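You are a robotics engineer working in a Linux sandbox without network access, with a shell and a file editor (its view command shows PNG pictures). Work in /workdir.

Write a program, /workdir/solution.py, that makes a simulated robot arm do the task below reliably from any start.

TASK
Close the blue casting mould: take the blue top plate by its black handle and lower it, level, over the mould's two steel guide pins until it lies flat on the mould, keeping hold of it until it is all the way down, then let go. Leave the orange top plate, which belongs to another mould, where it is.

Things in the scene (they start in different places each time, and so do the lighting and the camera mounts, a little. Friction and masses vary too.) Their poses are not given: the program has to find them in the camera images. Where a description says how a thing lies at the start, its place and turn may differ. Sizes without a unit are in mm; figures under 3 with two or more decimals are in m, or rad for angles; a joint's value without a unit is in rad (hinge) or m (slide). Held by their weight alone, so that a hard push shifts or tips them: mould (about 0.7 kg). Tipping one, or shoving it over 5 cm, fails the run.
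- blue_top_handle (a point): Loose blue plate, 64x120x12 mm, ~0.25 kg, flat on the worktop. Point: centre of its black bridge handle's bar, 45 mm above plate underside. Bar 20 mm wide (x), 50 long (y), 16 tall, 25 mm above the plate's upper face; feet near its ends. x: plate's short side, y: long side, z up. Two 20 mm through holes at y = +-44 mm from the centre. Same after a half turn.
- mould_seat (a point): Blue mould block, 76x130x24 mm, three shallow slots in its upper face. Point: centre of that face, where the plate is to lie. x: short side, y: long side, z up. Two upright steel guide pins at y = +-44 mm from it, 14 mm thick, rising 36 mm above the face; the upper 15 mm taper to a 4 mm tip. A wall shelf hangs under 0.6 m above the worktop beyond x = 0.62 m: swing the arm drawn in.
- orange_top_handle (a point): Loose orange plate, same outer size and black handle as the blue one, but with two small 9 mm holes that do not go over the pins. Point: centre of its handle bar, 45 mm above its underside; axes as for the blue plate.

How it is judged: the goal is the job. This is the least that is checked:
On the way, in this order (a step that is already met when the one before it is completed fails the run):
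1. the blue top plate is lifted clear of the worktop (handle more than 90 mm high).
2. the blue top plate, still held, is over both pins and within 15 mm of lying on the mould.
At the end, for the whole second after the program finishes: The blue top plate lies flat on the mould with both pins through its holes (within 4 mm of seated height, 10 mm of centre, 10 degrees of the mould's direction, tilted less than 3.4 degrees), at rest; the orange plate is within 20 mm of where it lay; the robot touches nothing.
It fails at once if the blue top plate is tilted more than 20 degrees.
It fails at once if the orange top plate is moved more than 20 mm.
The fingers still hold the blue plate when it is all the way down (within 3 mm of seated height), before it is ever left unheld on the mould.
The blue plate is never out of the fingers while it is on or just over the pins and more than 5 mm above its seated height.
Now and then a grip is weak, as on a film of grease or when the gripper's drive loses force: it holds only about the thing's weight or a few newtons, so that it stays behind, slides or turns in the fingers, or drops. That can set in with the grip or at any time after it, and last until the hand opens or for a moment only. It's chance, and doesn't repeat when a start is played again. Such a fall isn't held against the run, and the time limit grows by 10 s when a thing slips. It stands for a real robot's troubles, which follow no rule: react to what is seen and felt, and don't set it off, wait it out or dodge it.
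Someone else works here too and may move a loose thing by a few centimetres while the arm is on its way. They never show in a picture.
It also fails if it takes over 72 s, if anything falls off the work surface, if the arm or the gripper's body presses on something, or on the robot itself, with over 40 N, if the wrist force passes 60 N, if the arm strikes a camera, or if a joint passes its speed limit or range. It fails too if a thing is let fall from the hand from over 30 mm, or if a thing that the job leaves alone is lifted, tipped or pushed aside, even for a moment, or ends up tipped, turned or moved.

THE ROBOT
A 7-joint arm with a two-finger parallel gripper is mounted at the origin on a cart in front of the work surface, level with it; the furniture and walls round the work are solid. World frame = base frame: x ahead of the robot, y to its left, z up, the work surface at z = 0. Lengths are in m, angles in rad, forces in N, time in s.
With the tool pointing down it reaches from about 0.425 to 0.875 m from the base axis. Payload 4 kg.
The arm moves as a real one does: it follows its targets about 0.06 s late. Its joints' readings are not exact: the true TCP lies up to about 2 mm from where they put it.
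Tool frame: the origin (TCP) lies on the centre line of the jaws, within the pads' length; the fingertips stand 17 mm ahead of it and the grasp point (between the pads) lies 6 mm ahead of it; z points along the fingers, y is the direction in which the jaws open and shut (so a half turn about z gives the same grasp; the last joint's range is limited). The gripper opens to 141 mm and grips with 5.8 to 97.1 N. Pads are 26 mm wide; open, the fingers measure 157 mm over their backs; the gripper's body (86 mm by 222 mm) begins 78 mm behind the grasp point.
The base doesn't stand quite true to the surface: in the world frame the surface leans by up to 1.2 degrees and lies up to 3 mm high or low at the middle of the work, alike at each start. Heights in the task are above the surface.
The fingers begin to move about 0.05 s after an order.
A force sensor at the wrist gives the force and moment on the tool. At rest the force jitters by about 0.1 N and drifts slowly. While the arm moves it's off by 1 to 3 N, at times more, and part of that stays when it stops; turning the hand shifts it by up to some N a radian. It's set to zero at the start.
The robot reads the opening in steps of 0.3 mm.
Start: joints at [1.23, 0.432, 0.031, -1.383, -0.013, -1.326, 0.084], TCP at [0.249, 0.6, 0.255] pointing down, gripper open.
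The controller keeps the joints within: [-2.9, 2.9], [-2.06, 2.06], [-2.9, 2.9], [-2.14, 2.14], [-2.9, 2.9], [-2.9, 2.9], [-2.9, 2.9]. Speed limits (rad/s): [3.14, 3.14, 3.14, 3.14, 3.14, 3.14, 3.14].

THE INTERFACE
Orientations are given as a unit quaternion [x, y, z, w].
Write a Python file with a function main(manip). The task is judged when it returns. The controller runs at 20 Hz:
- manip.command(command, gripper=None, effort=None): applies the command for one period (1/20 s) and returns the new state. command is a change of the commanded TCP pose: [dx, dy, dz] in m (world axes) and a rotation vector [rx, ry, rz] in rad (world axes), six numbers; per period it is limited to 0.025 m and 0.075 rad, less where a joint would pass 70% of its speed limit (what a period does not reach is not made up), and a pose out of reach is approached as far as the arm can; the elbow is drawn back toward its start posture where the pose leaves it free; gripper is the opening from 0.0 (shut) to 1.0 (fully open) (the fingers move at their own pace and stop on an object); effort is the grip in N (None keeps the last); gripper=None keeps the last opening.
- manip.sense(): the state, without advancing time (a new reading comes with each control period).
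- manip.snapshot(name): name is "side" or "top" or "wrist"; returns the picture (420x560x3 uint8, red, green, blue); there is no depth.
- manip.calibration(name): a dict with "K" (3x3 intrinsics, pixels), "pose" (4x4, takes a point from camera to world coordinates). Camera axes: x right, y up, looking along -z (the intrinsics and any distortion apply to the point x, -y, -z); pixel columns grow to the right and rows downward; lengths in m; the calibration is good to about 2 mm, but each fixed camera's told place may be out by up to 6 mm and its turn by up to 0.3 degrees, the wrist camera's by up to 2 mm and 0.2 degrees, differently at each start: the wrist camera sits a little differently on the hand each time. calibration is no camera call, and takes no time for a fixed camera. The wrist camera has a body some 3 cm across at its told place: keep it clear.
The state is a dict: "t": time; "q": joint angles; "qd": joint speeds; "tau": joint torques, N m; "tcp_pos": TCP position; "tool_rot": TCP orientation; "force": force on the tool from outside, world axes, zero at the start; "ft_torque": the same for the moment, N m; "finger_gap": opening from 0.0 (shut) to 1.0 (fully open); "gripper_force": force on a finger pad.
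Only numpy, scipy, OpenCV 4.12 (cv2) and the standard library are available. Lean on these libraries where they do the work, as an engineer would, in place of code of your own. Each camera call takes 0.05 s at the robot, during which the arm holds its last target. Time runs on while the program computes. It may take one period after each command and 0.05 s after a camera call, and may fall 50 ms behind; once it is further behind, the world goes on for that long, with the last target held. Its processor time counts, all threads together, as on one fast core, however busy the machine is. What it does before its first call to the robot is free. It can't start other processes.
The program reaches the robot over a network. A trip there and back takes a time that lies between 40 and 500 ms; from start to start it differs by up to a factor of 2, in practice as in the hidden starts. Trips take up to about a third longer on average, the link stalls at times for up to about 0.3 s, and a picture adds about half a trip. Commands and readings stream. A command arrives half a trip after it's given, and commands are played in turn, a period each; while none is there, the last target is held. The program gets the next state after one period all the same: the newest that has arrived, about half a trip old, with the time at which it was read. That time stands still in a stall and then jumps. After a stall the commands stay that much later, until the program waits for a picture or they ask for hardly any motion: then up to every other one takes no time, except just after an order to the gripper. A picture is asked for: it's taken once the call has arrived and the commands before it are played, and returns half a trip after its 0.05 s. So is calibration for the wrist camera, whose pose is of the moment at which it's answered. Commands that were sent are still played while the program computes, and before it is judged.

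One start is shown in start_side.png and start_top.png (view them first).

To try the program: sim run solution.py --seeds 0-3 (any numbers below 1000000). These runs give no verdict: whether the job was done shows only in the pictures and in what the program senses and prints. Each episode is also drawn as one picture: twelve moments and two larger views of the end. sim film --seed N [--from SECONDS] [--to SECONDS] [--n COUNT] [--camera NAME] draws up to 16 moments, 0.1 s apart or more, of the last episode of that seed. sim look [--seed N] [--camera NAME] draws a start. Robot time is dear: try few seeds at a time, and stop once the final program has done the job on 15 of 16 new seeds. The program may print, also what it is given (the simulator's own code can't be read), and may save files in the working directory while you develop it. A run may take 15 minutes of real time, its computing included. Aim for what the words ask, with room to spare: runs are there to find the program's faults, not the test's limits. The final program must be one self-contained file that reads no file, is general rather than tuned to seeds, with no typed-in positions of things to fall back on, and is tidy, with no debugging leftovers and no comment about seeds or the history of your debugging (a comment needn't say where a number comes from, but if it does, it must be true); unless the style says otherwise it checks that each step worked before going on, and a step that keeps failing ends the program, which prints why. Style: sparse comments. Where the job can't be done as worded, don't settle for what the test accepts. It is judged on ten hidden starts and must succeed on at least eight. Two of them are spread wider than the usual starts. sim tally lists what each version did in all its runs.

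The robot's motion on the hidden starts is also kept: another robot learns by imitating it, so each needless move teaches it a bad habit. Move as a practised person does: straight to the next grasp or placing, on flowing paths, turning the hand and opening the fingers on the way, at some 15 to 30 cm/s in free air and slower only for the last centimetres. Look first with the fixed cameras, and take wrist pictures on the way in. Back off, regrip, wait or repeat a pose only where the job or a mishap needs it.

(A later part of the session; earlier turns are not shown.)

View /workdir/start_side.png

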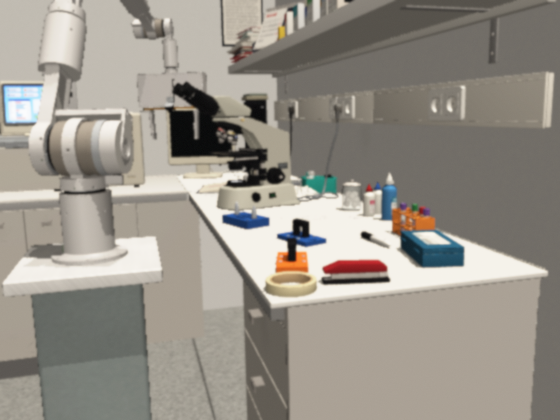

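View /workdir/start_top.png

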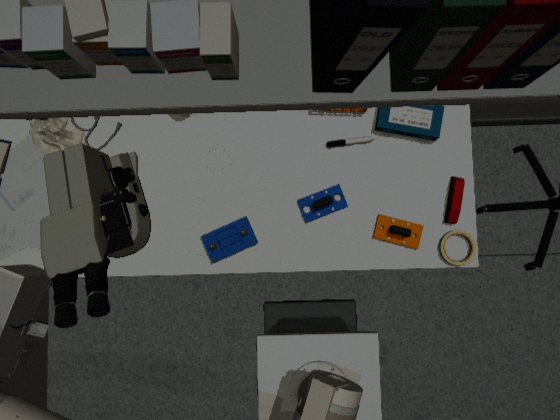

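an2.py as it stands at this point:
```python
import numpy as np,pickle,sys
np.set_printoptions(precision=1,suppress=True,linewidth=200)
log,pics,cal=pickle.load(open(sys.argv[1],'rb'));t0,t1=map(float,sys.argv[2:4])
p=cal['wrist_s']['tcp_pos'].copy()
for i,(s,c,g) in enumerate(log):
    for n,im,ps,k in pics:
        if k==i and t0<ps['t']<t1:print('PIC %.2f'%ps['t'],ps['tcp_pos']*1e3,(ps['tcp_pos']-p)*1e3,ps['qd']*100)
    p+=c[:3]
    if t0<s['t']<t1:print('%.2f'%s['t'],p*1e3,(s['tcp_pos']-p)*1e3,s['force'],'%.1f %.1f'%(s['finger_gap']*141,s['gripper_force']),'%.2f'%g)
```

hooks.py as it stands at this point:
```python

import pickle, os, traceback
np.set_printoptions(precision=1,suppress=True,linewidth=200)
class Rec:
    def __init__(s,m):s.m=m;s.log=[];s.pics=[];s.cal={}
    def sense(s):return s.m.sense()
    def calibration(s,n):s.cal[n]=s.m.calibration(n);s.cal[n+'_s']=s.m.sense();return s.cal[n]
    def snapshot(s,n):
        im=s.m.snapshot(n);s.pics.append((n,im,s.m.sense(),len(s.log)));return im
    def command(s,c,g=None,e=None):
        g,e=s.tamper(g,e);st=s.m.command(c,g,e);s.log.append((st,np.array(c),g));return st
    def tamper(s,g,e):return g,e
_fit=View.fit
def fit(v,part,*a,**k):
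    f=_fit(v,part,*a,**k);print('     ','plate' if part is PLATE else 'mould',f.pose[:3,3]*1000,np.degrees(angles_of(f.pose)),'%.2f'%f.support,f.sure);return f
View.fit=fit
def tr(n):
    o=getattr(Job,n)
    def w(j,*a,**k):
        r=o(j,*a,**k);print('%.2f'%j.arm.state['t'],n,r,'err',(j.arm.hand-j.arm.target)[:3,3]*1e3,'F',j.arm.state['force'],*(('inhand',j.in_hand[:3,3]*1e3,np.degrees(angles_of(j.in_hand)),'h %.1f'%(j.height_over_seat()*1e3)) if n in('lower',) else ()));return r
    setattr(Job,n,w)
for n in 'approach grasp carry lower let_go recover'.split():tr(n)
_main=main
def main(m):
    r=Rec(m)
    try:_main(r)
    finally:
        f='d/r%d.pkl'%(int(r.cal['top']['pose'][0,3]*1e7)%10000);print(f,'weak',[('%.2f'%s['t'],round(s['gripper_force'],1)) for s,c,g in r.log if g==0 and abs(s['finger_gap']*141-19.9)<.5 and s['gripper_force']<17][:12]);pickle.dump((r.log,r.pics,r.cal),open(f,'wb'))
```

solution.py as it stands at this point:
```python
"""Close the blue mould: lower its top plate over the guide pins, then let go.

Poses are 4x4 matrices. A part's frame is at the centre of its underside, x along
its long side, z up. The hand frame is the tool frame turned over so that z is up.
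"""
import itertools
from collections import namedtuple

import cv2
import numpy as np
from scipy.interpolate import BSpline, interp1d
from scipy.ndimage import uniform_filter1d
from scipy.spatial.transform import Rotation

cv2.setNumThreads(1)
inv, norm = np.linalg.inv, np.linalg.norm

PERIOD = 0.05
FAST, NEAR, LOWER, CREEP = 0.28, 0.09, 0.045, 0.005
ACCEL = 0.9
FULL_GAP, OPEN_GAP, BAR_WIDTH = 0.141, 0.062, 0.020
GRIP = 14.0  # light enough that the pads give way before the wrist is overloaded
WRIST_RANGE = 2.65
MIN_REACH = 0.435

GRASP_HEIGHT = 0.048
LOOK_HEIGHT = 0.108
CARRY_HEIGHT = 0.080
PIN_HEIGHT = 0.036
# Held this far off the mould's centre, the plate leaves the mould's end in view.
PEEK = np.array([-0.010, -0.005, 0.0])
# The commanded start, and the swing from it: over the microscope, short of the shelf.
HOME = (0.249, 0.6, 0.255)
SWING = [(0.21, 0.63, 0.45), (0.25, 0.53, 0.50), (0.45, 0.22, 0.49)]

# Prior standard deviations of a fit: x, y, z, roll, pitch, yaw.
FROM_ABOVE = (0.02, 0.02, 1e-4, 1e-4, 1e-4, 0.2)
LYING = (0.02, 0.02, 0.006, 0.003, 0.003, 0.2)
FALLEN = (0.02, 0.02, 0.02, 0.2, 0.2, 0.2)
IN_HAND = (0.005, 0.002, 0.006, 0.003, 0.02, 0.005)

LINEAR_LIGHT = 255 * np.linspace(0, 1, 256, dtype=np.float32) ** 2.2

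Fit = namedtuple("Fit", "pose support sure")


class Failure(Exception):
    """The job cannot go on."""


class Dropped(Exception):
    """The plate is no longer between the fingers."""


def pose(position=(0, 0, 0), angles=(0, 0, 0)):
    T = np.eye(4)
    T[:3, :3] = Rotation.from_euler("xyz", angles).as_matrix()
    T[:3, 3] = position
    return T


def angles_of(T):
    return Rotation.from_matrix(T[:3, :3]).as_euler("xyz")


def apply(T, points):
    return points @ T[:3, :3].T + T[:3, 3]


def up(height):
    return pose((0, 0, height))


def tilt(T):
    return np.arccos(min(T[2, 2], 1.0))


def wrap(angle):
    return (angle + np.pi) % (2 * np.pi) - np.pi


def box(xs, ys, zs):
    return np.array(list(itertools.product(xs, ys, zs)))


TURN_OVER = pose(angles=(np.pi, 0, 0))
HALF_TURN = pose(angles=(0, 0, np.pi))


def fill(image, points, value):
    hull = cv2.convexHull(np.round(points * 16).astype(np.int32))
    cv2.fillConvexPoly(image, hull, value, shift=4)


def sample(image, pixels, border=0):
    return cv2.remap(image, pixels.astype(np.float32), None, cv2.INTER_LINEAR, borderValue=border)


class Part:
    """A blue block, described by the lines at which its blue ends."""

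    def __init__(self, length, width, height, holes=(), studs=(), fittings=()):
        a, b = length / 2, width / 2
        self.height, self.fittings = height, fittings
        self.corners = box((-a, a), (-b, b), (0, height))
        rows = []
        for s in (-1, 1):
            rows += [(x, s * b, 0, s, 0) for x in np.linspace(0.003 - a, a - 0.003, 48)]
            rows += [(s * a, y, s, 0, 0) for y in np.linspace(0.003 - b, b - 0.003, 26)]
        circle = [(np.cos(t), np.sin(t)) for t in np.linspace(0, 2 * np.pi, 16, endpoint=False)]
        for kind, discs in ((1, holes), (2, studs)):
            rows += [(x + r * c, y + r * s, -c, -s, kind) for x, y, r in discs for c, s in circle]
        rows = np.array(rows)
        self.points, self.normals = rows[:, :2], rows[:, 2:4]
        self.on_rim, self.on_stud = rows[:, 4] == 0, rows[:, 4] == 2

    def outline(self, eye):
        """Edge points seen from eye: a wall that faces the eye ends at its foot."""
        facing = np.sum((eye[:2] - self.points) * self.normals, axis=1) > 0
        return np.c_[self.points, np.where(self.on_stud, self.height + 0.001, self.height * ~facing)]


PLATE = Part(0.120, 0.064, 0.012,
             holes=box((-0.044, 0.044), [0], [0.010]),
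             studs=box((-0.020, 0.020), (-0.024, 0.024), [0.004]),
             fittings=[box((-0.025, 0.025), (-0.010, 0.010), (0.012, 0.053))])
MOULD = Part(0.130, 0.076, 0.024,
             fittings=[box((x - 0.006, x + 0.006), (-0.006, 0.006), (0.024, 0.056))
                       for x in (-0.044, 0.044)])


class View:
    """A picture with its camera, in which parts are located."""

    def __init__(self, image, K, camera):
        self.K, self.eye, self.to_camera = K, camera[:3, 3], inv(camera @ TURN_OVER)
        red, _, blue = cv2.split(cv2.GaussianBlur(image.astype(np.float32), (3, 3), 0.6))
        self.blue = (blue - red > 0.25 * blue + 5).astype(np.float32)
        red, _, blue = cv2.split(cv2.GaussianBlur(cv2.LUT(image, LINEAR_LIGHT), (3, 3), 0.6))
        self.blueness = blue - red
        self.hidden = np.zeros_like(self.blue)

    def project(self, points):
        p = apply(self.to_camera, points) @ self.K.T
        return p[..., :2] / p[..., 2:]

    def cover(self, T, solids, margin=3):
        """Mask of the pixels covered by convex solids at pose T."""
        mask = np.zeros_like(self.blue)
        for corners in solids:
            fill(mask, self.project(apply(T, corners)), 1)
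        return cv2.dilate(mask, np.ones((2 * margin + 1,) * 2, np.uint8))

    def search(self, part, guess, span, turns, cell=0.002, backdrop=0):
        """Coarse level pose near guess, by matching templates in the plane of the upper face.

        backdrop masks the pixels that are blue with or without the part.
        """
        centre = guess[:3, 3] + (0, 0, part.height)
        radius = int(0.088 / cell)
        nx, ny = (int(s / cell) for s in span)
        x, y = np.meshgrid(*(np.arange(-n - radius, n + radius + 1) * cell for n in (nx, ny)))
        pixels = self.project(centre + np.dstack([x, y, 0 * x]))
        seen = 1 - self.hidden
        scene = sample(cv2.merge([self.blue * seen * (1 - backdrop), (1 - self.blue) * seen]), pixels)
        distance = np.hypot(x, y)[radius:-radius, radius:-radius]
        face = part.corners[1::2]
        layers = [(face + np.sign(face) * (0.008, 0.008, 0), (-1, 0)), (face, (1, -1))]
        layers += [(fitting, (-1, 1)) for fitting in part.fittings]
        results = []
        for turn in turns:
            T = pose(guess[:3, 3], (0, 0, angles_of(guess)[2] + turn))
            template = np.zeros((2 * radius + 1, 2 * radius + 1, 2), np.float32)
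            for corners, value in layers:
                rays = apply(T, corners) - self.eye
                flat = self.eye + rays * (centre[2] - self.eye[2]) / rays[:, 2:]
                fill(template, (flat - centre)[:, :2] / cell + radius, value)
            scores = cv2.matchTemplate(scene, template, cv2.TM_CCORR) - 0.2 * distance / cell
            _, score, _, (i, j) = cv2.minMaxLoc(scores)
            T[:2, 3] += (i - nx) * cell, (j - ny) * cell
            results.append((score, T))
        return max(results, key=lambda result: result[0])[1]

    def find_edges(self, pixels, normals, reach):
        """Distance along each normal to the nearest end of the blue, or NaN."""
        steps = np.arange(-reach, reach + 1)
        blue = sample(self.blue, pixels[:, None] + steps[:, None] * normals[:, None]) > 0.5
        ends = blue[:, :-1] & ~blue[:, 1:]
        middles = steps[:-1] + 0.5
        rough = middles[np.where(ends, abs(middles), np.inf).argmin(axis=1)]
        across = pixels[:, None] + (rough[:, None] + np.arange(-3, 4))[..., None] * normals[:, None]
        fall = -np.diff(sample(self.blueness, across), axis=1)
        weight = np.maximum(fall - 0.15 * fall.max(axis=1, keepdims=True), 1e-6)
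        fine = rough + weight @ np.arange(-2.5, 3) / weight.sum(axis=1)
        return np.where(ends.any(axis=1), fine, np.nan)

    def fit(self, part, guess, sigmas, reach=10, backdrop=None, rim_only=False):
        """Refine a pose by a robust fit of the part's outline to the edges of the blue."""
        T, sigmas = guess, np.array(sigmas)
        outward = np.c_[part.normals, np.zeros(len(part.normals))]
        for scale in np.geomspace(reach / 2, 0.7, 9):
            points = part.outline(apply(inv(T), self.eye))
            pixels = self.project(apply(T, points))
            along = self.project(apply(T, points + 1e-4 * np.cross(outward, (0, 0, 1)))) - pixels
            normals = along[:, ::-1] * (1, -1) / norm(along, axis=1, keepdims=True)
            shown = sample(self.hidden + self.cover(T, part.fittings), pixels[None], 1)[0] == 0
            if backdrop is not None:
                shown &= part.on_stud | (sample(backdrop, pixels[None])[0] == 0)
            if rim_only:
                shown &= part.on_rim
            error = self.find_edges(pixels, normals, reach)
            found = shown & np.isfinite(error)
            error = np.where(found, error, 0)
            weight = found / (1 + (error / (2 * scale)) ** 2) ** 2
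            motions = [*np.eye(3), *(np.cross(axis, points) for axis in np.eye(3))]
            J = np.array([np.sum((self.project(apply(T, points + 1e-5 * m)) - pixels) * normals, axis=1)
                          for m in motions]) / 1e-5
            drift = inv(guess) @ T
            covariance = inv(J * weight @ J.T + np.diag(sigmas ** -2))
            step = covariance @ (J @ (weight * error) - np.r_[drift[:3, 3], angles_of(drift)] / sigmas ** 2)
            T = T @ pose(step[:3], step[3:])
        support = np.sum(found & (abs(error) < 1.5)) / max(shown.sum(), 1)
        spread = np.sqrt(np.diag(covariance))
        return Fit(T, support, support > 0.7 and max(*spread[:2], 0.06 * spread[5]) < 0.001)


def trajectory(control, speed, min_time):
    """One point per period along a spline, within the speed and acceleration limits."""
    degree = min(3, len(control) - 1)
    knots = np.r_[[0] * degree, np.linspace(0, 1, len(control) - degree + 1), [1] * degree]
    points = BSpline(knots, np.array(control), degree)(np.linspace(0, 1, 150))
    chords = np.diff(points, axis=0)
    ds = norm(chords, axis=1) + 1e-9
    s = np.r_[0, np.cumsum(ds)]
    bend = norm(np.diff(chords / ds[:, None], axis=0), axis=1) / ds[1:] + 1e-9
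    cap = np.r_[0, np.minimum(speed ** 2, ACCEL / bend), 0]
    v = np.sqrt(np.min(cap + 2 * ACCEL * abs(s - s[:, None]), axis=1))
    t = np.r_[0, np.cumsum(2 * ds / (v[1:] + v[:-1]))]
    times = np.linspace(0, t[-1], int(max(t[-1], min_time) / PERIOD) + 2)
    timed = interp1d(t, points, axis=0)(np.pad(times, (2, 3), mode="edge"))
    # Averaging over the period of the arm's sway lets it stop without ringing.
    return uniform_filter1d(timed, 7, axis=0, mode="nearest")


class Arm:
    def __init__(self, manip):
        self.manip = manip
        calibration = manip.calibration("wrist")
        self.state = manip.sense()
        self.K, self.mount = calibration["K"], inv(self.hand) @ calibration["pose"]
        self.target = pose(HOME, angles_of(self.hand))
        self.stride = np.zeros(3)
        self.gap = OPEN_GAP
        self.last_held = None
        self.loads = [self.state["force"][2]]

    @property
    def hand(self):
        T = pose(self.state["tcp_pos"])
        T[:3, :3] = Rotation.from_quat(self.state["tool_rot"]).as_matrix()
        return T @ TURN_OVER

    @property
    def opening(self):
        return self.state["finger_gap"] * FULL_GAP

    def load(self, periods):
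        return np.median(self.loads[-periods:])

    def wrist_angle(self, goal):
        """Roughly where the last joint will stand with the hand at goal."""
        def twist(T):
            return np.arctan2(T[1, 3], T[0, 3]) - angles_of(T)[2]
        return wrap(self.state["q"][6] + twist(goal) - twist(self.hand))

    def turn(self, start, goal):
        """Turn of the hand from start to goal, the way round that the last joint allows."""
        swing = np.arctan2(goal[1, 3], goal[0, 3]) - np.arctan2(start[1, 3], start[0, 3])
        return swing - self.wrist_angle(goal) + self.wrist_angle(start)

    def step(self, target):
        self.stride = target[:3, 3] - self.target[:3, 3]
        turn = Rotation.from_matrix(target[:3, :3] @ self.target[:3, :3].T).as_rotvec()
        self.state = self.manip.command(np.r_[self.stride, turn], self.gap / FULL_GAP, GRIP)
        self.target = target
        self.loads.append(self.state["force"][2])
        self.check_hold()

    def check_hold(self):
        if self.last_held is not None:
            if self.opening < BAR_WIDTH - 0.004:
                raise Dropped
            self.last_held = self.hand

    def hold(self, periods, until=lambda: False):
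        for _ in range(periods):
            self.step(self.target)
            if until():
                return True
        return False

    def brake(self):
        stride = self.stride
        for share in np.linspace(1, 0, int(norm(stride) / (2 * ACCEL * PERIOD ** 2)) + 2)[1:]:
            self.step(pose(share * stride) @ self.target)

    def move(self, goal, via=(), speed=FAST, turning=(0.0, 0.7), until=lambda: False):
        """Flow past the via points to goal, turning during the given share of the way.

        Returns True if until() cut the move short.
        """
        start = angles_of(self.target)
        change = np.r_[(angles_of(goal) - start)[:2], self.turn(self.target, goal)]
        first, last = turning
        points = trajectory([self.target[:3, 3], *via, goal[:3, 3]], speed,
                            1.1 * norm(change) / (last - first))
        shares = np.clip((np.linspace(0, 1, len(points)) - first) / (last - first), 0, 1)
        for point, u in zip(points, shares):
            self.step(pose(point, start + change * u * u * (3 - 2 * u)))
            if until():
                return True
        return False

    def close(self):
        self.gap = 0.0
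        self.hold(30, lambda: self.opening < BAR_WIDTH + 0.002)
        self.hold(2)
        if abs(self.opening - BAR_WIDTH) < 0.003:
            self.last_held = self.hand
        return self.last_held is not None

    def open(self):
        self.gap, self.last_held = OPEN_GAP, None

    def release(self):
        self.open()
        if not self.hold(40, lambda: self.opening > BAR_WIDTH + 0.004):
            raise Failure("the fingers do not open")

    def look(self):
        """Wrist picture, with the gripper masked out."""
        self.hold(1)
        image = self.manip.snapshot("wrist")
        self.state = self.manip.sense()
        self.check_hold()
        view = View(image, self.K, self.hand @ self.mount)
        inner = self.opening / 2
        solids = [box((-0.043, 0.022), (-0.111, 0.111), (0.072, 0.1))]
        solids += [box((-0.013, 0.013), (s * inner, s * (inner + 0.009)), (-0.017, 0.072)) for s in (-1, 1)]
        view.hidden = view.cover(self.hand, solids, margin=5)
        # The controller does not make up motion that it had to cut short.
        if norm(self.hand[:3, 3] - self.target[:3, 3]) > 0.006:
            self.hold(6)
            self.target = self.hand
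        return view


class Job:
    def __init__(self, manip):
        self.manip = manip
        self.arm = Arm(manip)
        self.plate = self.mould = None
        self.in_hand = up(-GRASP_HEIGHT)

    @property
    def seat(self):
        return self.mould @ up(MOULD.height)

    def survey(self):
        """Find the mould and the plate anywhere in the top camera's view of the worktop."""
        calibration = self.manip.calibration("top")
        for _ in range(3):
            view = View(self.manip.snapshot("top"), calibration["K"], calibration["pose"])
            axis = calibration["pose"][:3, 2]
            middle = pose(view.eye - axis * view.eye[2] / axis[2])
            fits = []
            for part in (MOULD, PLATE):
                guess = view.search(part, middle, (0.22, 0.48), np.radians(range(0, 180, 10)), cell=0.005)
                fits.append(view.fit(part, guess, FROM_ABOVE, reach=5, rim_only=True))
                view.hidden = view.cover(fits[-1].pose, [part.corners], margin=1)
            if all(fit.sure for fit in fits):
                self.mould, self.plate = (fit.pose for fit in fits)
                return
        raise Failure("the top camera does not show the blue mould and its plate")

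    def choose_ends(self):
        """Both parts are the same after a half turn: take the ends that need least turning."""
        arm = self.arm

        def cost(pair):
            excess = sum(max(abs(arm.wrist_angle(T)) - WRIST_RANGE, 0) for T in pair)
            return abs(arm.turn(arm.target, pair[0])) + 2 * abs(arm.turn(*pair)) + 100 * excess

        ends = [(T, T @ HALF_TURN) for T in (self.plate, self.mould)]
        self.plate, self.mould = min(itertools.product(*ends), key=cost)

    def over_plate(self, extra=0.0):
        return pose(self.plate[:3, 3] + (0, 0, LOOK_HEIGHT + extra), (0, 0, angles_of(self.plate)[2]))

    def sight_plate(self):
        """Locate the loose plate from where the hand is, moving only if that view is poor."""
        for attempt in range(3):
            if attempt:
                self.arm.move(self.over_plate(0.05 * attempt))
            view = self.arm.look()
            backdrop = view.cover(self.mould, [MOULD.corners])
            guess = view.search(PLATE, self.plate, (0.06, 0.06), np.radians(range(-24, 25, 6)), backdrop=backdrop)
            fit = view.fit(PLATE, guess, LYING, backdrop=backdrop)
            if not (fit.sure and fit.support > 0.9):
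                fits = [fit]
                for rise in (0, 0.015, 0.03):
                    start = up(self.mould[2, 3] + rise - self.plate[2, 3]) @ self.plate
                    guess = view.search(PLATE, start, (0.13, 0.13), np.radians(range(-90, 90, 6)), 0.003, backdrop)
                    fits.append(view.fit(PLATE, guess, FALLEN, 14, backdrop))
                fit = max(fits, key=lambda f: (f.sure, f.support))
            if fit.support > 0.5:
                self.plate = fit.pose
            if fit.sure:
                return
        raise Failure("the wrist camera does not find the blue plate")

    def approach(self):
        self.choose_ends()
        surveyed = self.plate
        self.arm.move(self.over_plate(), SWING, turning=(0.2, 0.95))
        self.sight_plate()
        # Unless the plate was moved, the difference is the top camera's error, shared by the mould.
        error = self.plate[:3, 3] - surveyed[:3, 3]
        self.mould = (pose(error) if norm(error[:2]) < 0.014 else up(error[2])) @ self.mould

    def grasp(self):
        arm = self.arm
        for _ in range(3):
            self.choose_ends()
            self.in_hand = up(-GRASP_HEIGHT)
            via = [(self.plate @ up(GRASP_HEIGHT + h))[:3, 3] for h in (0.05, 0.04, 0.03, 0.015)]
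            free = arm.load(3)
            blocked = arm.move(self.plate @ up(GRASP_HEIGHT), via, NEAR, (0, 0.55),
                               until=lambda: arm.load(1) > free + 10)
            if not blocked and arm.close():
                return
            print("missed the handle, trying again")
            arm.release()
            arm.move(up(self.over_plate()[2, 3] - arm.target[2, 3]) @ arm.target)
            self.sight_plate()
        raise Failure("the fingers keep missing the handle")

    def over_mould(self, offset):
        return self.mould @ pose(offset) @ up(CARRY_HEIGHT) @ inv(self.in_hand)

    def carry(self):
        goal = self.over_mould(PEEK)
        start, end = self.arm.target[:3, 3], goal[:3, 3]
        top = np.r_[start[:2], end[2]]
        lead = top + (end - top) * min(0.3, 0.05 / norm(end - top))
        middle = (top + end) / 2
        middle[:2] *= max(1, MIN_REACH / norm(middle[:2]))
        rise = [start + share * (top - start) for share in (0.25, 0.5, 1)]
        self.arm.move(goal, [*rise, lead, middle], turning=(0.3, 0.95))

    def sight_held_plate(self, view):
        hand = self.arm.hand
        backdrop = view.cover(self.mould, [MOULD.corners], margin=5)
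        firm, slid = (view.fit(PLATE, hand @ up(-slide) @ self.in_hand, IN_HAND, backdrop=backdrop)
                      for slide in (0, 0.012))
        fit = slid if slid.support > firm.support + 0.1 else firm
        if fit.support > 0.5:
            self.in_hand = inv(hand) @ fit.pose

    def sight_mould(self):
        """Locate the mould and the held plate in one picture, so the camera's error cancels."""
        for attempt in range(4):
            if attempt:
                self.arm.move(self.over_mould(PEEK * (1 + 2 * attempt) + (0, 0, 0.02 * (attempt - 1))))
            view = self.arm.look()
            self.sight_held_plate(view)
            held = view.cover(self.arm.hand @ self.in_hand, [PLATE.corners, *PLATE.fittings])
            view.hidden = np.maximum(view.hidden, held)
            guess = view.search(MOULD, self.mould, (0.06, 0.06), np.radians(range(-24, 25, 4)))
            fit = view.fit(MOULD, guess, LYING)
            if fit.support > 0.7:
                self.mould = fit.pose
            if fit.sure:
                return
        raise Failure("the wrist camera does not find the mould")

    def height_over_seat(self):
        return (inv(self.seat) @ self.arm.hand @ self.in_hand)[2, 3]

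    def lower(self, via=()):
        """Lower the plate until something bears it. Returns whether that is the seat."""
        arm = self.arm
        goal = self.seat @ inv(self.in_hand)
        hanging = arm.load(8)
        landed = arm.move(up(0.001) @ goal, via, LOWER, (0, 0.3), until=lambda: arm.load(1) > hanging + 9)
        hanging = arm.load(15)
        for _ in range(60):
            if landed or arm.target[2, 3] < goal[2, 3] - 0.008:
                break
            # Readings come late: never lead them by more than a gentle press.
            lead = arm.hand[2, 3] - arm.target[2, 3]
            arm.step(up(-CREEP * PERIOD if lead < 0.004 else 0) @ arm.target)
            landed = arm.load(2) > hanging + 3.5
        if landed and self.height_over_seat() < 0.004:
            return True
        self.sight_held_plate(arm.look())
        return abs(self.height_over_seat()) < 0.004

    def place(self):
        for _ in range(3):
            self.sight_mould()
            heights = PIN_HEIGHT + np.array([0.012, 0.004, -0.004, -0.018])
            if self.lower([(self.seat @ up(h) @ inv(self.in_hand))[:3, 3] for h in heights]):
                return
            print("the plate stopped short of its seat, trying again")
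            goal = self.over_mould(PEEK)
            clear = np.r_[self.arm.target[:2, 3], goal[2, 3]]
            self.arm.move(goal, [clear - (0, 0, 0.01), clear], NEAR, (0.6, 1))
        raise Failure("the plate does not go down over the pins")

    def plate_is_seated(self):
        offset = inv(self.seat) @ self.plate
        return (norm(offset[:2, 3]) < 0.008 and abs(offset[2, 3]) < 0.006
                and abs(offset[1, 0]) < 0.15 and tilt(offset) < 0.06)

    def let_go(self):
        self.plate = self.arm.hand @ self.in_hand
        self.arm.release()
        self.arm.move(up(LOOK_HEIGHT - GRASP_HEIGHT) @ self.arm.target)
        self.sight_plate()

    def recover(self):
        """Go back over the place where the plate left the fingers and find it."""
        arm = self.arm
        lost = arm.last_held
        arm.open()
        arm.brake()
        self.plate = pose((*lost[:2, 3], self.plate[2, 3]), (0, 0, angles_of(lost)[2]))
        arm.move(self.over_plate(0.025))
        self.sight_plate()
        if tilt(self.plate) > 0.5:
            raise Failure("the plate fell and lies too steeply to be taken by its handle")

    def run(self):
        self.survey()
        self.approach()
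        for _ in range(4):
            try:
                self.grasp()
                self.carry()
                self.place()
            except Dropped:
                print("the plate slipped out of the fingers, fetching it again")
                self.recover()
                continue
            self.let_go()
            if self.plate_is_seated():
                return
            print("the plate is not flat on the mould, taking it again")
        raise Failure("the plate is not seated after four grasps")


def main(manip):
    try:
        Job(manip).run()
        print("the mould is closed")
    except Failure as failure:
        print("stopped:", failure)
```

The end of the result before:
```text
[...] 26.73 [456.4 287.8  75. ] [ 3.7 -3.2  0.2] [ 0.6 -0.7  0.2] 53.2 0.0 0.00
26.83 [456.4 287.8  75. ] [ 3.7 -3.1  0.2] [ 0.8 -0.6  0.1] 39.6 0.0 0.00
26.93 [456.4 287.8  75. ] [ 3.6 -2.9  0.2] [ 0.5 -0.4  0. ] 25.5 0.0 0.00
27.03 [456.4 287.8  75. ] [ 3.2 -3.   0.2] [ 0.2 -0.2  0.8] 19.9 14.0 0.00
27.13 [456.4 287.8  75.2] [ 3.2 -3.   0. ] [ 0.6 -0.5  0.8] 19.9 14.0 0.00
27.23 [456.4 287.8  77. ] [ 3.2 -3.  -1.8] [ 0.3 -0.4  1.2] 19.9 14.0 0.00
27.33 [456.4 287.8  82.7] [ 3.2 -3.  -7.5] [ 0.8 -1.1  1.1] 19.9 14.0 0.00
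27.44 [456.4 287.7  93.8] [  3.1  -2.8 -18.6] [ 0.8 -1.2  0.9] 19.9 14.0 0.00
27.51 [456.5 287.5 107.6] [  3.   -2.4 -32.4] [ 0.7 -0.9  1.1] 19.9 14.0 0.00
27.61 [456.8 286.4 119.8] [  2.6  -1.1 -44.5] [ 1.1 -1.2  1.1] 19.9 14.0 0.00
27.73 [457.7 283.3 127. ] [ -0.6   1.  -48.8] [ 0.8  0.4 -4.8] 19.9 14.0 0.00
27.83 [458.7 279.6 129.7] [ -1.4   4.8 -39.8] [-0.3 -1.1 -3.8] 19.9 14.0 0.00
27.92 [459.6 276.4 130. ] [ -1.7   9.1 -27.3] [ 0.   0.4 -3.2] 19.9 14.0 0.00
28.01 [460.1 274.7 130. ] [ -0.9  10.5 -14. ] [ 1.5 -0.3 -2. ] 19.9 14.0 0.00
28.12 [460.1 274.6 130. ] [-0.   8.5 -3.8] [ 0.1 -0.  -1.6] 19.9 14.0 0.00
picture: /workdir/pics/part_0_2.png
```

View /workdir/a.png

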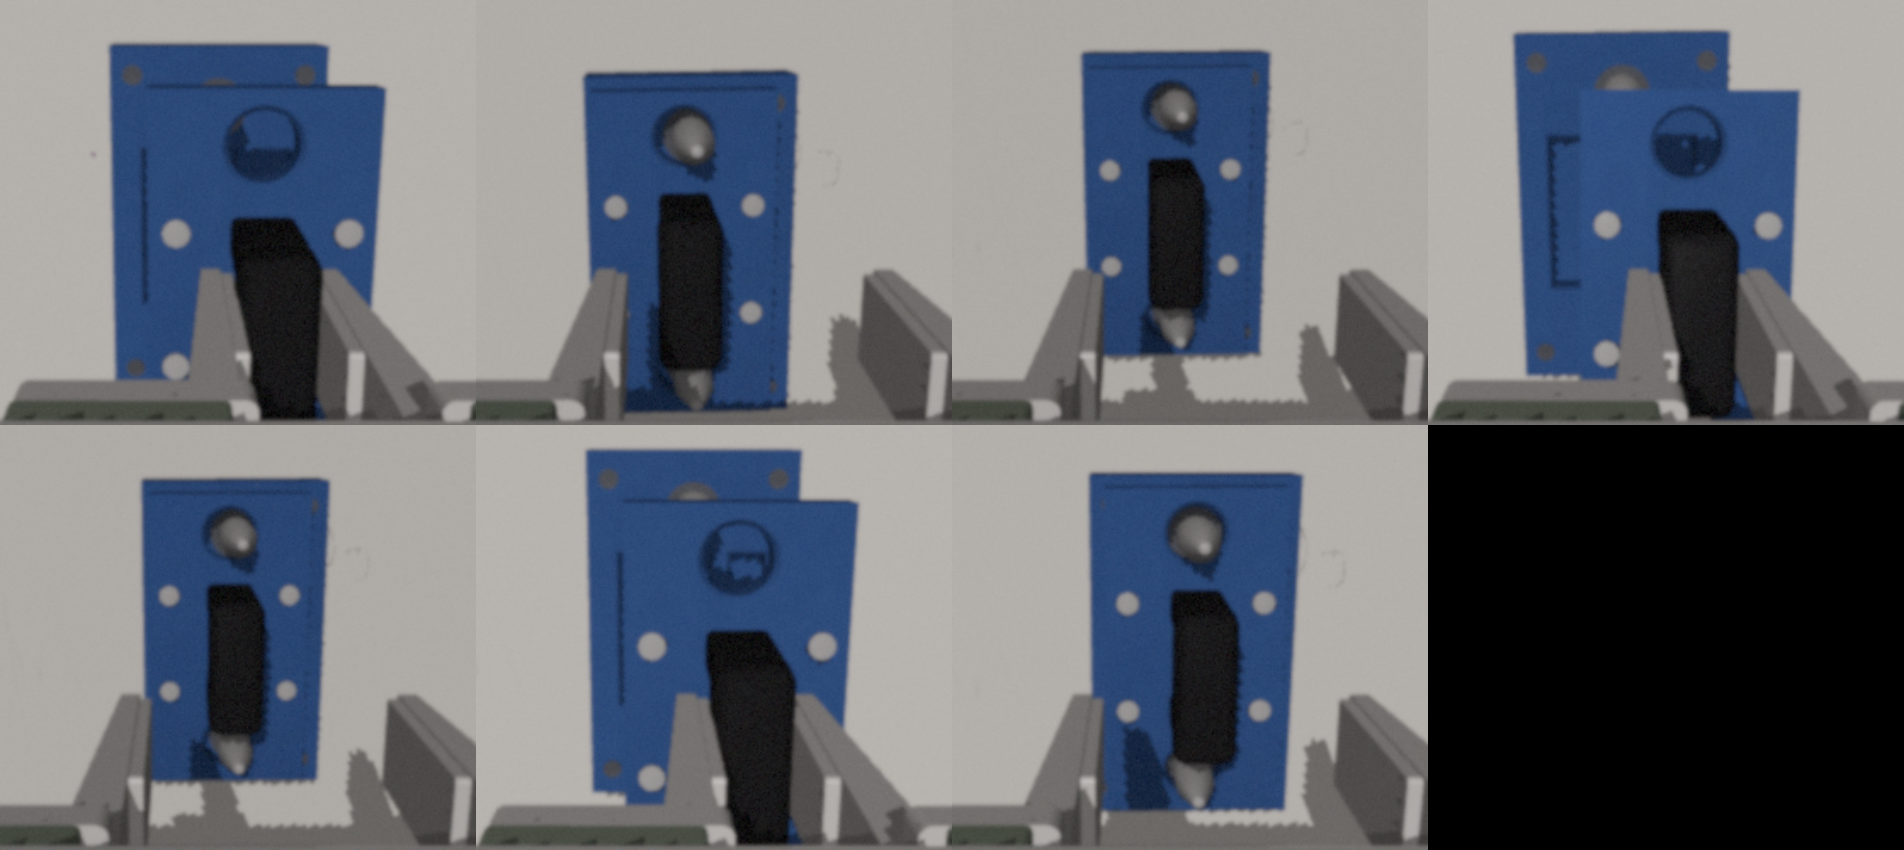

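```bash
cd /workdir; sim film --seed 2 --from 20.2 --to 23.2 --n 16 --camera wrist; ls -t pics | head -1 | xargs -I{} cp pics/{} a.png; python3 an2.py d/messy.pkl 22.7 23.2; sim tally
```

View /workdir/a.png

```text
picture: /workdir/pics/part_1_2.png
22.73 [458.7 289.  103.9] [ 3.7 -2.3 20.7] [ 0.5  0.  -2.5] 19.9 13.9 0.00
22.74 [458.7 289.  101.7] [ 3.7 -2.3 22.2] [ 0.4 -0.7 -2.3] 19.9 13.9 0.00
22.79 [458.7 289.   99.4] [ 3.6 -2.3 22.1] [ 0.1 -0.8 -2.1] 19.9 13.9 0.00
22.87 [458.7 289.   97.2] [ 3.5 -2.3 20.4] [ 0.6 -0.4 -2.6] 19.9 13.9 0.00
22.93 [458.7 289.   94.9] [ 3.4 -2.4 19.6] [ 0.6 -0.6 -3. ] 19.9 14.0 0.00
22.98 [458.7 289.   92.9] [ 3.3 -2.4 19.1] [ 0.5 -0.6 -2.9] 19.9 13.9 0.00
23.02 [458.7 289.   91.1] [ 3.3 -2.3 18.5] [ 0.  -0.7 -1.3] 19.9 14.0 0.00
23.08 [458.7 289.   89.7] [ 3.6 -2.3 17.3] [ 0.8 -0.2 -0.5] 10.8 0.0 0.00
23.12 [458.7 289.   89.7] [ 3.8 -2.2 15.6] [ 0.6 -0.7  1. ] 4.4 0.0 0.44
23.12 [458.7 289.   89.8] [ 3.8 -2.2 15.4] [ 0.6 -0.7  1. ] 4.4 0.0 0.44
23.18 [458.7 289.   90.3] [ 3.7 -2.  12.5] [0.7 0.1 0. ] 1.7 0.0 0.44
version 1, probe.py: 2 runs, on seeds 0-1; peak wrist force 1 N, highest fall 0 mm, largest shift of a thing to be left alone 0 mm
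version 2, explore.py: 1 runs, on seeds 1; peak wrist force 26 N, highest fall 0 mm, largest shift of a thing to be left alone 0 mm
version 3, dev.py: 4 runs, on seeds 0-3; peak wrist force 30 N, highest fall 0 mm, largest shift of a thing to be left alone 0 mm
version 4, dev.py: 6 runs, on seeds 4-9; peak wrist force 18 N, highest fall 0 mm, largest shift of a thing to be left alone 0 mm
version 5, inj_3.py: 1 runs, on seeds 3; peak wrist force 14 N, highest fall 0 mm, largest shift of a thing to be left alone 0 mm
version 6, inj_25.py: 1 runs, on seeds 1; peak wrist force 13 N, highest fall 49 mm, largest shift of a thing to be left alone 0 mm
version 7, inj_56.py: 1 runs, on seeds 2; peak wrist force 50 N, highest fall 30 mm, largest shift of a thing to be left alone 0 mm
The program as it stands hasn't run.
```

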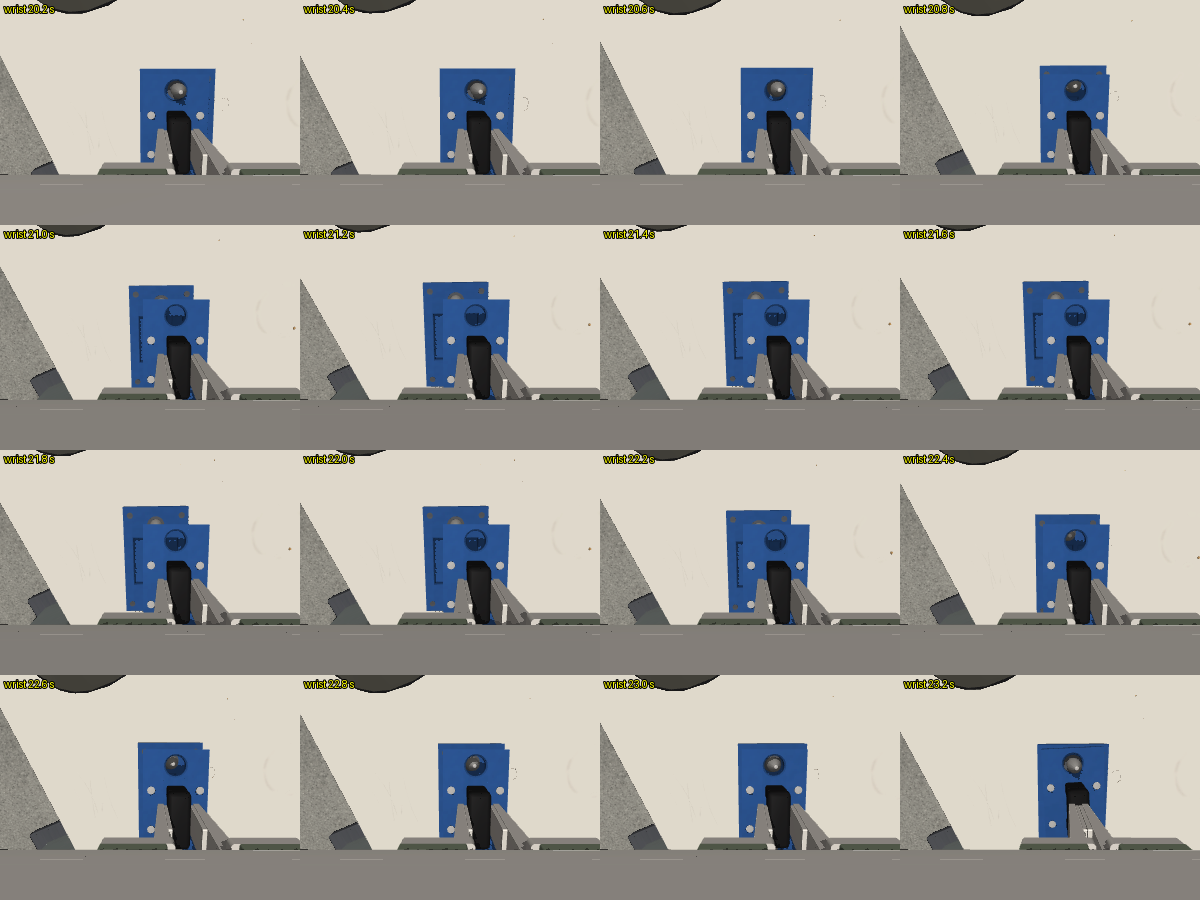

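```bash
cd /workdir; python3 - <<'E'
s=open('solution.py').read()
def rep(a,b):
    global s
    assert s.count(a)==1,a
    s=s.replace(a,b)
def between(a,b,new):
    global s
    i=s.index(a);j=s.index(b,i);s=s[:i]+new+s[j:]
rep('FAST, NEAR, LOWER, CREEP = 0.28, 0.09, 0.045, 0.005\n','''# Speed limits as (distances still to go, speeds).
FREE = (0,), (0.28,)
NEAR = (0.04, 0.10), (0.09, 0.2)
LANDING = (0.02, 0.07), (0.018, 0.11)
CREEP = 0.005
''')
rep('''    cap = np.r_[0, np.minimum(speed ** 2, ACCEL / bend), 0]''','''    cap = np.r_[0, np.minimum(np.interp(s[-1] - s[1:-1], *speed) ** 2, ACCEL / bend), 0]''')
rep('speed=FAST','speed=FREE')
rep('IN_HAND = (0.005, 0.002, 0.006, 0.003, 0.02, 0.005)','IN_HAND = (0.005, 0.002, 0.006, 0.003, 0.04, 0.005)')
between('    def brake(self):','    def move(','''    def brake(self):
        """Stop. A descent is reversed at once, as the commands run ahead of the readings."""
        stride = np.r_[self.stride[:2], 0.006 if self.stride[2] < -1e-4 else self.stride[2]]
        for share in np.linspace(1, 0, 4, endpoint=False):
            self.step(pose(share * stride) @ self.target)

''')
between('    def open(self):','        if not self.hold(40','''    def release(self):
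        self.gap, self.last_held = OPEN_GAP, None
''')
between('    def sight_plate(self):','    def approach(','''    def find_stray_plate(self, view):
        """Fit a plate that may have fallen, leans on something or has shifted the mould."""
        mould = view.fit(MOULD, self.mould, LYING, reach=24)
        if mould.sure:
            self.mould = mould.pose
        backdrop = view.cover(self.mould, [MOULD.corners])
        seated = view.fit(PLATE, self.seat, LYING, backdrop=backdrop)
        if seated.sure and seated.support > 0.9:
            return seated
        fits = []
        for rise in (0, 0.015, 0.03):
            start = up(self.mould[2, 3] + rise - self.plate[2, 3]) @ self.plate
            guess = view.search(PLATE, start, (0.13, 0.13), np.radians(range(-90, 90, 6)), 0.003, backdrop)
            fits.append(view.fit(PLATE, guess, FALLEN, 14, backdrop))
        return max(fits, key=lambda fit: (fit.sure, fit.support))

    def sight_plate(self):
        """Locate the loose plate from where the hand is, moving only if that view is poor."""
        for attempt in range(3):
            if attempt:
                self.arm.move(self.over_plate(0.05 * attempt))
            view = self.arm.look()
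            backdrop = view.cover(self.mould, [MOULD.corners])
            guess = view.search(PLATE, self.plate, (0.06, 0.06), SMALL_TURNS, backdrop=backdrop)
            fit = view.fit(PLATE, guess, LYING, backdrop=backdrop)
            if not (fit.sure and fit.support > 0.9):
                stray = self.find_stray_plate(view)
                if not fit.sure or stray.support > fit.support + 0.05:
                    fit = stray
            if fit.support > 0.5:
                self.plate = fit.pose
                self.choose_ends()
            if fit.sure:
                return
        raise Failure("the wrist camera does not find the blue plate")

''')
rep('''        for _ in range(3):
            self.choose_ends()
''','''        for _ in range(3):
            if tilt(self.plate) > 0.5:
                raise Failure("the plate lies too steeply to be taken by its handle")
''')
rep('''LINEAR_LIGHT =''','''SMALL_TURNS = np.radians(range(-25, 26, 5))
LINEAR_LIGHT =''')
between('    def over_mould(','def main(','''    def over_mould(self, offset=PEEK):
        return self.mould @ pose(offset) @ up(CARRY_HEIGHT) @ inv(self.in_hand)

    def carry(self, goal):
        """Lift straight up, then curve across to goal."""
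        start, end = self.arm.target[:3, 3], goal[:3, 3]
        top = np.r_[start[:2], end[2]]
        lead = top + (end - top) * 0.05 / max(norm(end - top), 0.17)
        middle = (top + end) / 2
        middle[:2] *= max(1, min(MIN_REACH, norm(end[:2])) / norm(middle[:2]))
        rise = [start + share * (top - start) for share in (0.25, 0.5, 1)]
        self.arm.move(goal, [*rise, lead, middle], turning=(0.3, 0.95))

    def sight_held_plate(self, view):
        """Measure how the plate sits in the fingers. Returns whether the hold is still good."""
        hand = self.arm.hand
        backdrop = view.cover(self.mould, [MOULD.corners], margin=5)
        best = view.fit(PLATE, hand @ self.in_hand, IN_HAND, backdrop=backdrop)
        for slide, pitch in itertools.product((0.004, 0.014), (0, -0.15, 0.15)):
            if best.support < 0.85:
                guess = hand @ pose((0, 0, -slide), (0, pitch, 0)) @ self.in_hand
                fit = view.fit(PLATE, guess, IN_HAND, backdrop=backdrop)
                if fit.support > best.support + 0.15:
                    best = fit
        if best.support < 0.4:
            return False
        self.in_hand = inv(hand) @ best.pose
        return self.in_hand[2, 3] > -GRASP_HEIGHT - 0.008 and tilt(self.in_hand) < 0.08

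    def sight_mould(self):
        """Locate the mould and the held plate in one picture, so the camera's error cancels.

        Returns whether the hold is still good.
        """
        for attempt in range(4):
            if attempt:
                self.arm.move(self.over_mould(PEEK * (1 + 2 * attempt) + (0, 0, 0.02 * (attempt - 1))))
            view = self.arm.look()
            gripper = view.hidden
            held = view.cover(self.arm.hand @ self.in_hand, [PLATE.corners, *PLATE.fittings], margin=8)
            view.hidden = np.maximum(gripper, held)
            fit = view.fit(MOULD, view.search(MOULD, self.mould, (0.06, 0.06), SMALL_TURNS), LYING)
            if fit.support > 0.7:
                self.mould = fit.pose
            view.hidden = gripper
            firm = self.sight_held_plate(view)
            if fit.sure or (attempt and not firm):
                return firm
        raise Failure("the wrist camera does not find the mould")

    def height_over(self, spot):
        return (inv(spot) @ self.arm.hand @ self.in_hand)[2, 3]

    def lower(self, spot):
        """Lower the plate until something bears it. Returns whether it lies on the spot."""
        arm = self.arm
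        goal = spot @ inv(self.in_hand)
        via = [goal[:3, 3] + (0, 0, PIN_HEIGHT + h) for h in (0.016, 0.010, 0.002, -0.018)]
        hanging = arm.load(8)
        landed = arm.move(up(0.001) @ goal, via, LANDING, (0, 0.25), until=lambda: arm.load(1) > hanging + 7)
        hanging = arm.load(15)
        for _ in range(60):
            if landed or arm.target[2, 3] < goal[2, 3] - 0.008:
                break
            # Readings come late: never lead them by more than a gentle press.
            lead = arm.hand[2, 3] - arm.target[2, 3]
            arm.step(up(-CREEP * PERIOD if lead < 0.004 else 0) @ arm.target)
            landed = arm.load(2) > hanging + 3.5
        if landed and self.height_over(spot) < 0.0025:
            return True
        arm.step(up(arm.hand[2, 3] - 0.002 - arm.target[2, 3]) @ arm.target)
        self.sight_held_plate(arm.look())
        return abs(self.height_over(spot)) < 0.003

    def place(self):
        """Seat the plate. Returns False, still holding it, if it has shifted too far in the fingers."""
        for _ in range(3):
            if not self.sight_mould():
                return False
            if self.lower(self.seat):
                return True
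            print("the plate stopped short of its seat, trying again")
            self.carry(self.over_mould())
        raise Failure("the plate does not go down over the pins")

    def plate_is_seated(self):
        offset = inv(self.seat) @ self.plate
        return (norm(offset[:2, 3]) < 0.008 and abs(offset[2, 3]) < 0.006
                and abs(offset[1, 0]) < 0.15 and tilt(offset) < 0.06)

    def let_go(self):
        self.plate = self.arm.hand @ self.in_hand
        self.arm.release()
        self.arm.move(up(LOOK_HEIGHT - GRASP_HEIGHT) @ self.arm.target)
        self.sight_plate()

    def recover(self):
        """Go back over the place where the plate left the fingers and find it."""
        arm = self.arm
        lost, arm.last_held = arm.last_held, None
        arm.brake()
        arm.gap = OPEN_GAP
        self.plate = pose((*lost[:2, 3], self.mould[2, 3]), (0, 0, angles_of(lost)[2]))
        arm.move(self.over_plate(0.03))
        self.sight_plate()

    def run(self):
        self.survey()
        self.approach()
        free_spot = self.plate
        for _ in range(4):
            try:
                self.grasp()
                self.carry(self.over_mould())
                if not self.place():
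                    print("the plate shifted in the fingers, setting it down for a new grip")
                    spot = min((free_spot, free_spot @ HALF_TURN),
                               key=lambda T: abs(self.arm.turn(self.arm.target, T)))
                    self.carry(spot @ up(CARRY_HEIGHT) @ inv(self.in_hand))
                    if not self.lower(spot):
                        raise Failure("the plate cannot be set down")
            except Dropped:
                print("the plate slipped out of the fingers, fetching it again")
                self.recover()
                continue
            self.let_go()
            if self.plate_is_seated():
                return
        raise Failure("the plate is not seated after four grasps")


''')
open('solution.py','w').write(s)
h=open('hooks.py').read()
h=h.replace("j.height_over_seat()","j.height_over(a[0])").replace("s['gripper_force']<17","s['gripper_force']<12")
open('hooks.py','w').write(h)
E
cat > rp.py <<'E'
from solution import *
import pickle,sys,time
np.set_printoptions(precision=1,suppress=True,linewidth=200)
of=View.fit;ims=[]
def fit(v,part,*a,**k):
    f=of(v,part,*a,**k)
    if m.i==2:
        print('   ','plate' if part is PLATE else 'mould',f.pose[:3,3]*1000,np.degrees(angles_of(f.pose)),'%.2f'%f.support,f.sure)
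        if part is PLATE and f.support<.85 and len(ims)<1:
            im=pics[m.i][1].copy();im[v.hidden>0,0]=200;im[v.blue>0,1]+=40;im=cv2.resize(im,None,fx=3,fy=3)
            for p in v.project(apply(f.pose,part.outline(apply(inv(f.pose),v.eye)))):cv2.circle(im,tuple(np.round(p*3+1).astype(int)),1,(255,255,0))
            ims.append(im[300:1000,600:1300])
    return f
View.fit=fit
for f in sys.argv[1:]:
    log,pics,cal=pickle.load(open(f,'rb'))
    class M:
        i=0
        def calibration(s,n):return cal[n]
        def sense(s):return pics[s.i][2]
        def snapshot(s,n):return pics[s.i][1]
        def command(s,*a):return s.sense()
    m=M();j=Job(m);j.survey();j.choose_ends();m.i=1;j.sight_plate()
    pics[2]=[p for p in pics if p[2]['finger_gap']<.2][0];m.i=2;t=time.process_time()
    print(f,j.sight_mould(),j.in_hand[:3,3]*1e3,'%.3f'%(time.process_time()-t))
if ims:cv2.imwrite('a.png',np.hstack(ims)[...,::-1])
E
OMP_NUM_THREADS=1 python3 rp.py d/r*.pkl
```

View /workdir/a.png

```text
    mould [ 487.7 -177.4   -2.1] [-0.   0.  83.2] 1.00 True
    plate [ 491.9 -192.2   83.4] [-0.1 -0.2 82.7] 1.00 True
d/r1057.pkl True [ -0.3  -1.6 -47. ] 0.040
    mould [492.4 344.    3.2] [ -0.   -0.  106.5] 1.00 True
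    plate [501.5 335.   76.4] [ -0.1  -0.1 106. ] 1.00 True
d/r1529.pkl True [ -1.7  -0.5 -47.1] 0.049
    mould [461.   -8.2   0.7] [-0.   0.  94.9] 1.00 True
    plate [465.7 -27.4  77.2] [-0.1 -0.7 94.6] 1.00 True
d/r2202.pkl True [ -3.   -1.  -47.2] 0.048
    mould [523.8 -96.1  -3.4] [ 0.  -0.  78.1] 1.00 True
    plate [ 525.3 -111.    79.8] [-0.1 -0.5 77.4] 0.94 True
d/r3217.pkl True [ -0.1  -1.2 -47.1] 0.049
    mould [452.4 117.4   0.4] [  0.   -0.  115.1] 1.00 True
    plate [461.1 106.9  76.3] [ -0.1  -0.4 115.5] 0.78 True
    plate [461.1 106.8  76.3] [ -0.1  -0.4 115.5] 0.78 True
    plate [461.  107.   76.2] [ -0.1  -1.5 115.6] 0.78 True
    plate [461.2 106.7  76.4] [ -0.1   0.5 115.4] 0.78 True
    plate [461.1 106.8  76.2] [ -0.1  -0.4 115.5] 0.78 True
    plate [460.9 107.4  72.5] [ -0.1  -5.3 115.5] 0.63 False
    plate [461.3 106.7  76.3] [ -0.1   0.5 115.4] 0.78 True
d/r5792.pkl True [  0.2   0.3 -46.8] 0.109
    mould [439.4 322.8   0.4] [ 0.   0.  66.1] 0.99 True
    plate [441.8 313.8  78. ] [-0.1  0.3 65.3] 0.98 True
d/r7522.pkl True [ -3.5  -0.9 -46.7] 0.046
    mould [ 498.3 -227.    -4.3] [ 0.   0.  62.6] 1.00 True
    plate [ 499.2 -240.    71.3] [ 0.1 -0.2 61.6] 1.00 True
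d/r8257.pkl True [  1.2  -1.6 -51.6] 0.049
    mould [ 501.3 -223.2   -3.3] [ 0.  -0.  74.7] 1.00 True
    plate [ 502.7 -236.3   79.3] [-0.1 -0.6 74. ] 1.00 True
d/r8831.pkl True [ -1.1  -0.7 -46.5] 0.049
    mould [ 466.  -147.2   -2.7] [ -0.   -0.  106.3] 1.00 True
    plate [ 480.3 -159.6   79.2] [ -0.1  -0.2 105.4] 1.00 True
d/r9092.pkl True [ -3.3  -2.2 -47.6] 0.048
    mould [473.8 281.9   1.3] [-0.  -0.  66.6] 1.00 True
    plate [480.3 274.1  78.3] [-0.1 -0.2 66.4] 1.00 True
d/r9955.pkl True [ -3.2  -1.3 -45.9] 0.049
```

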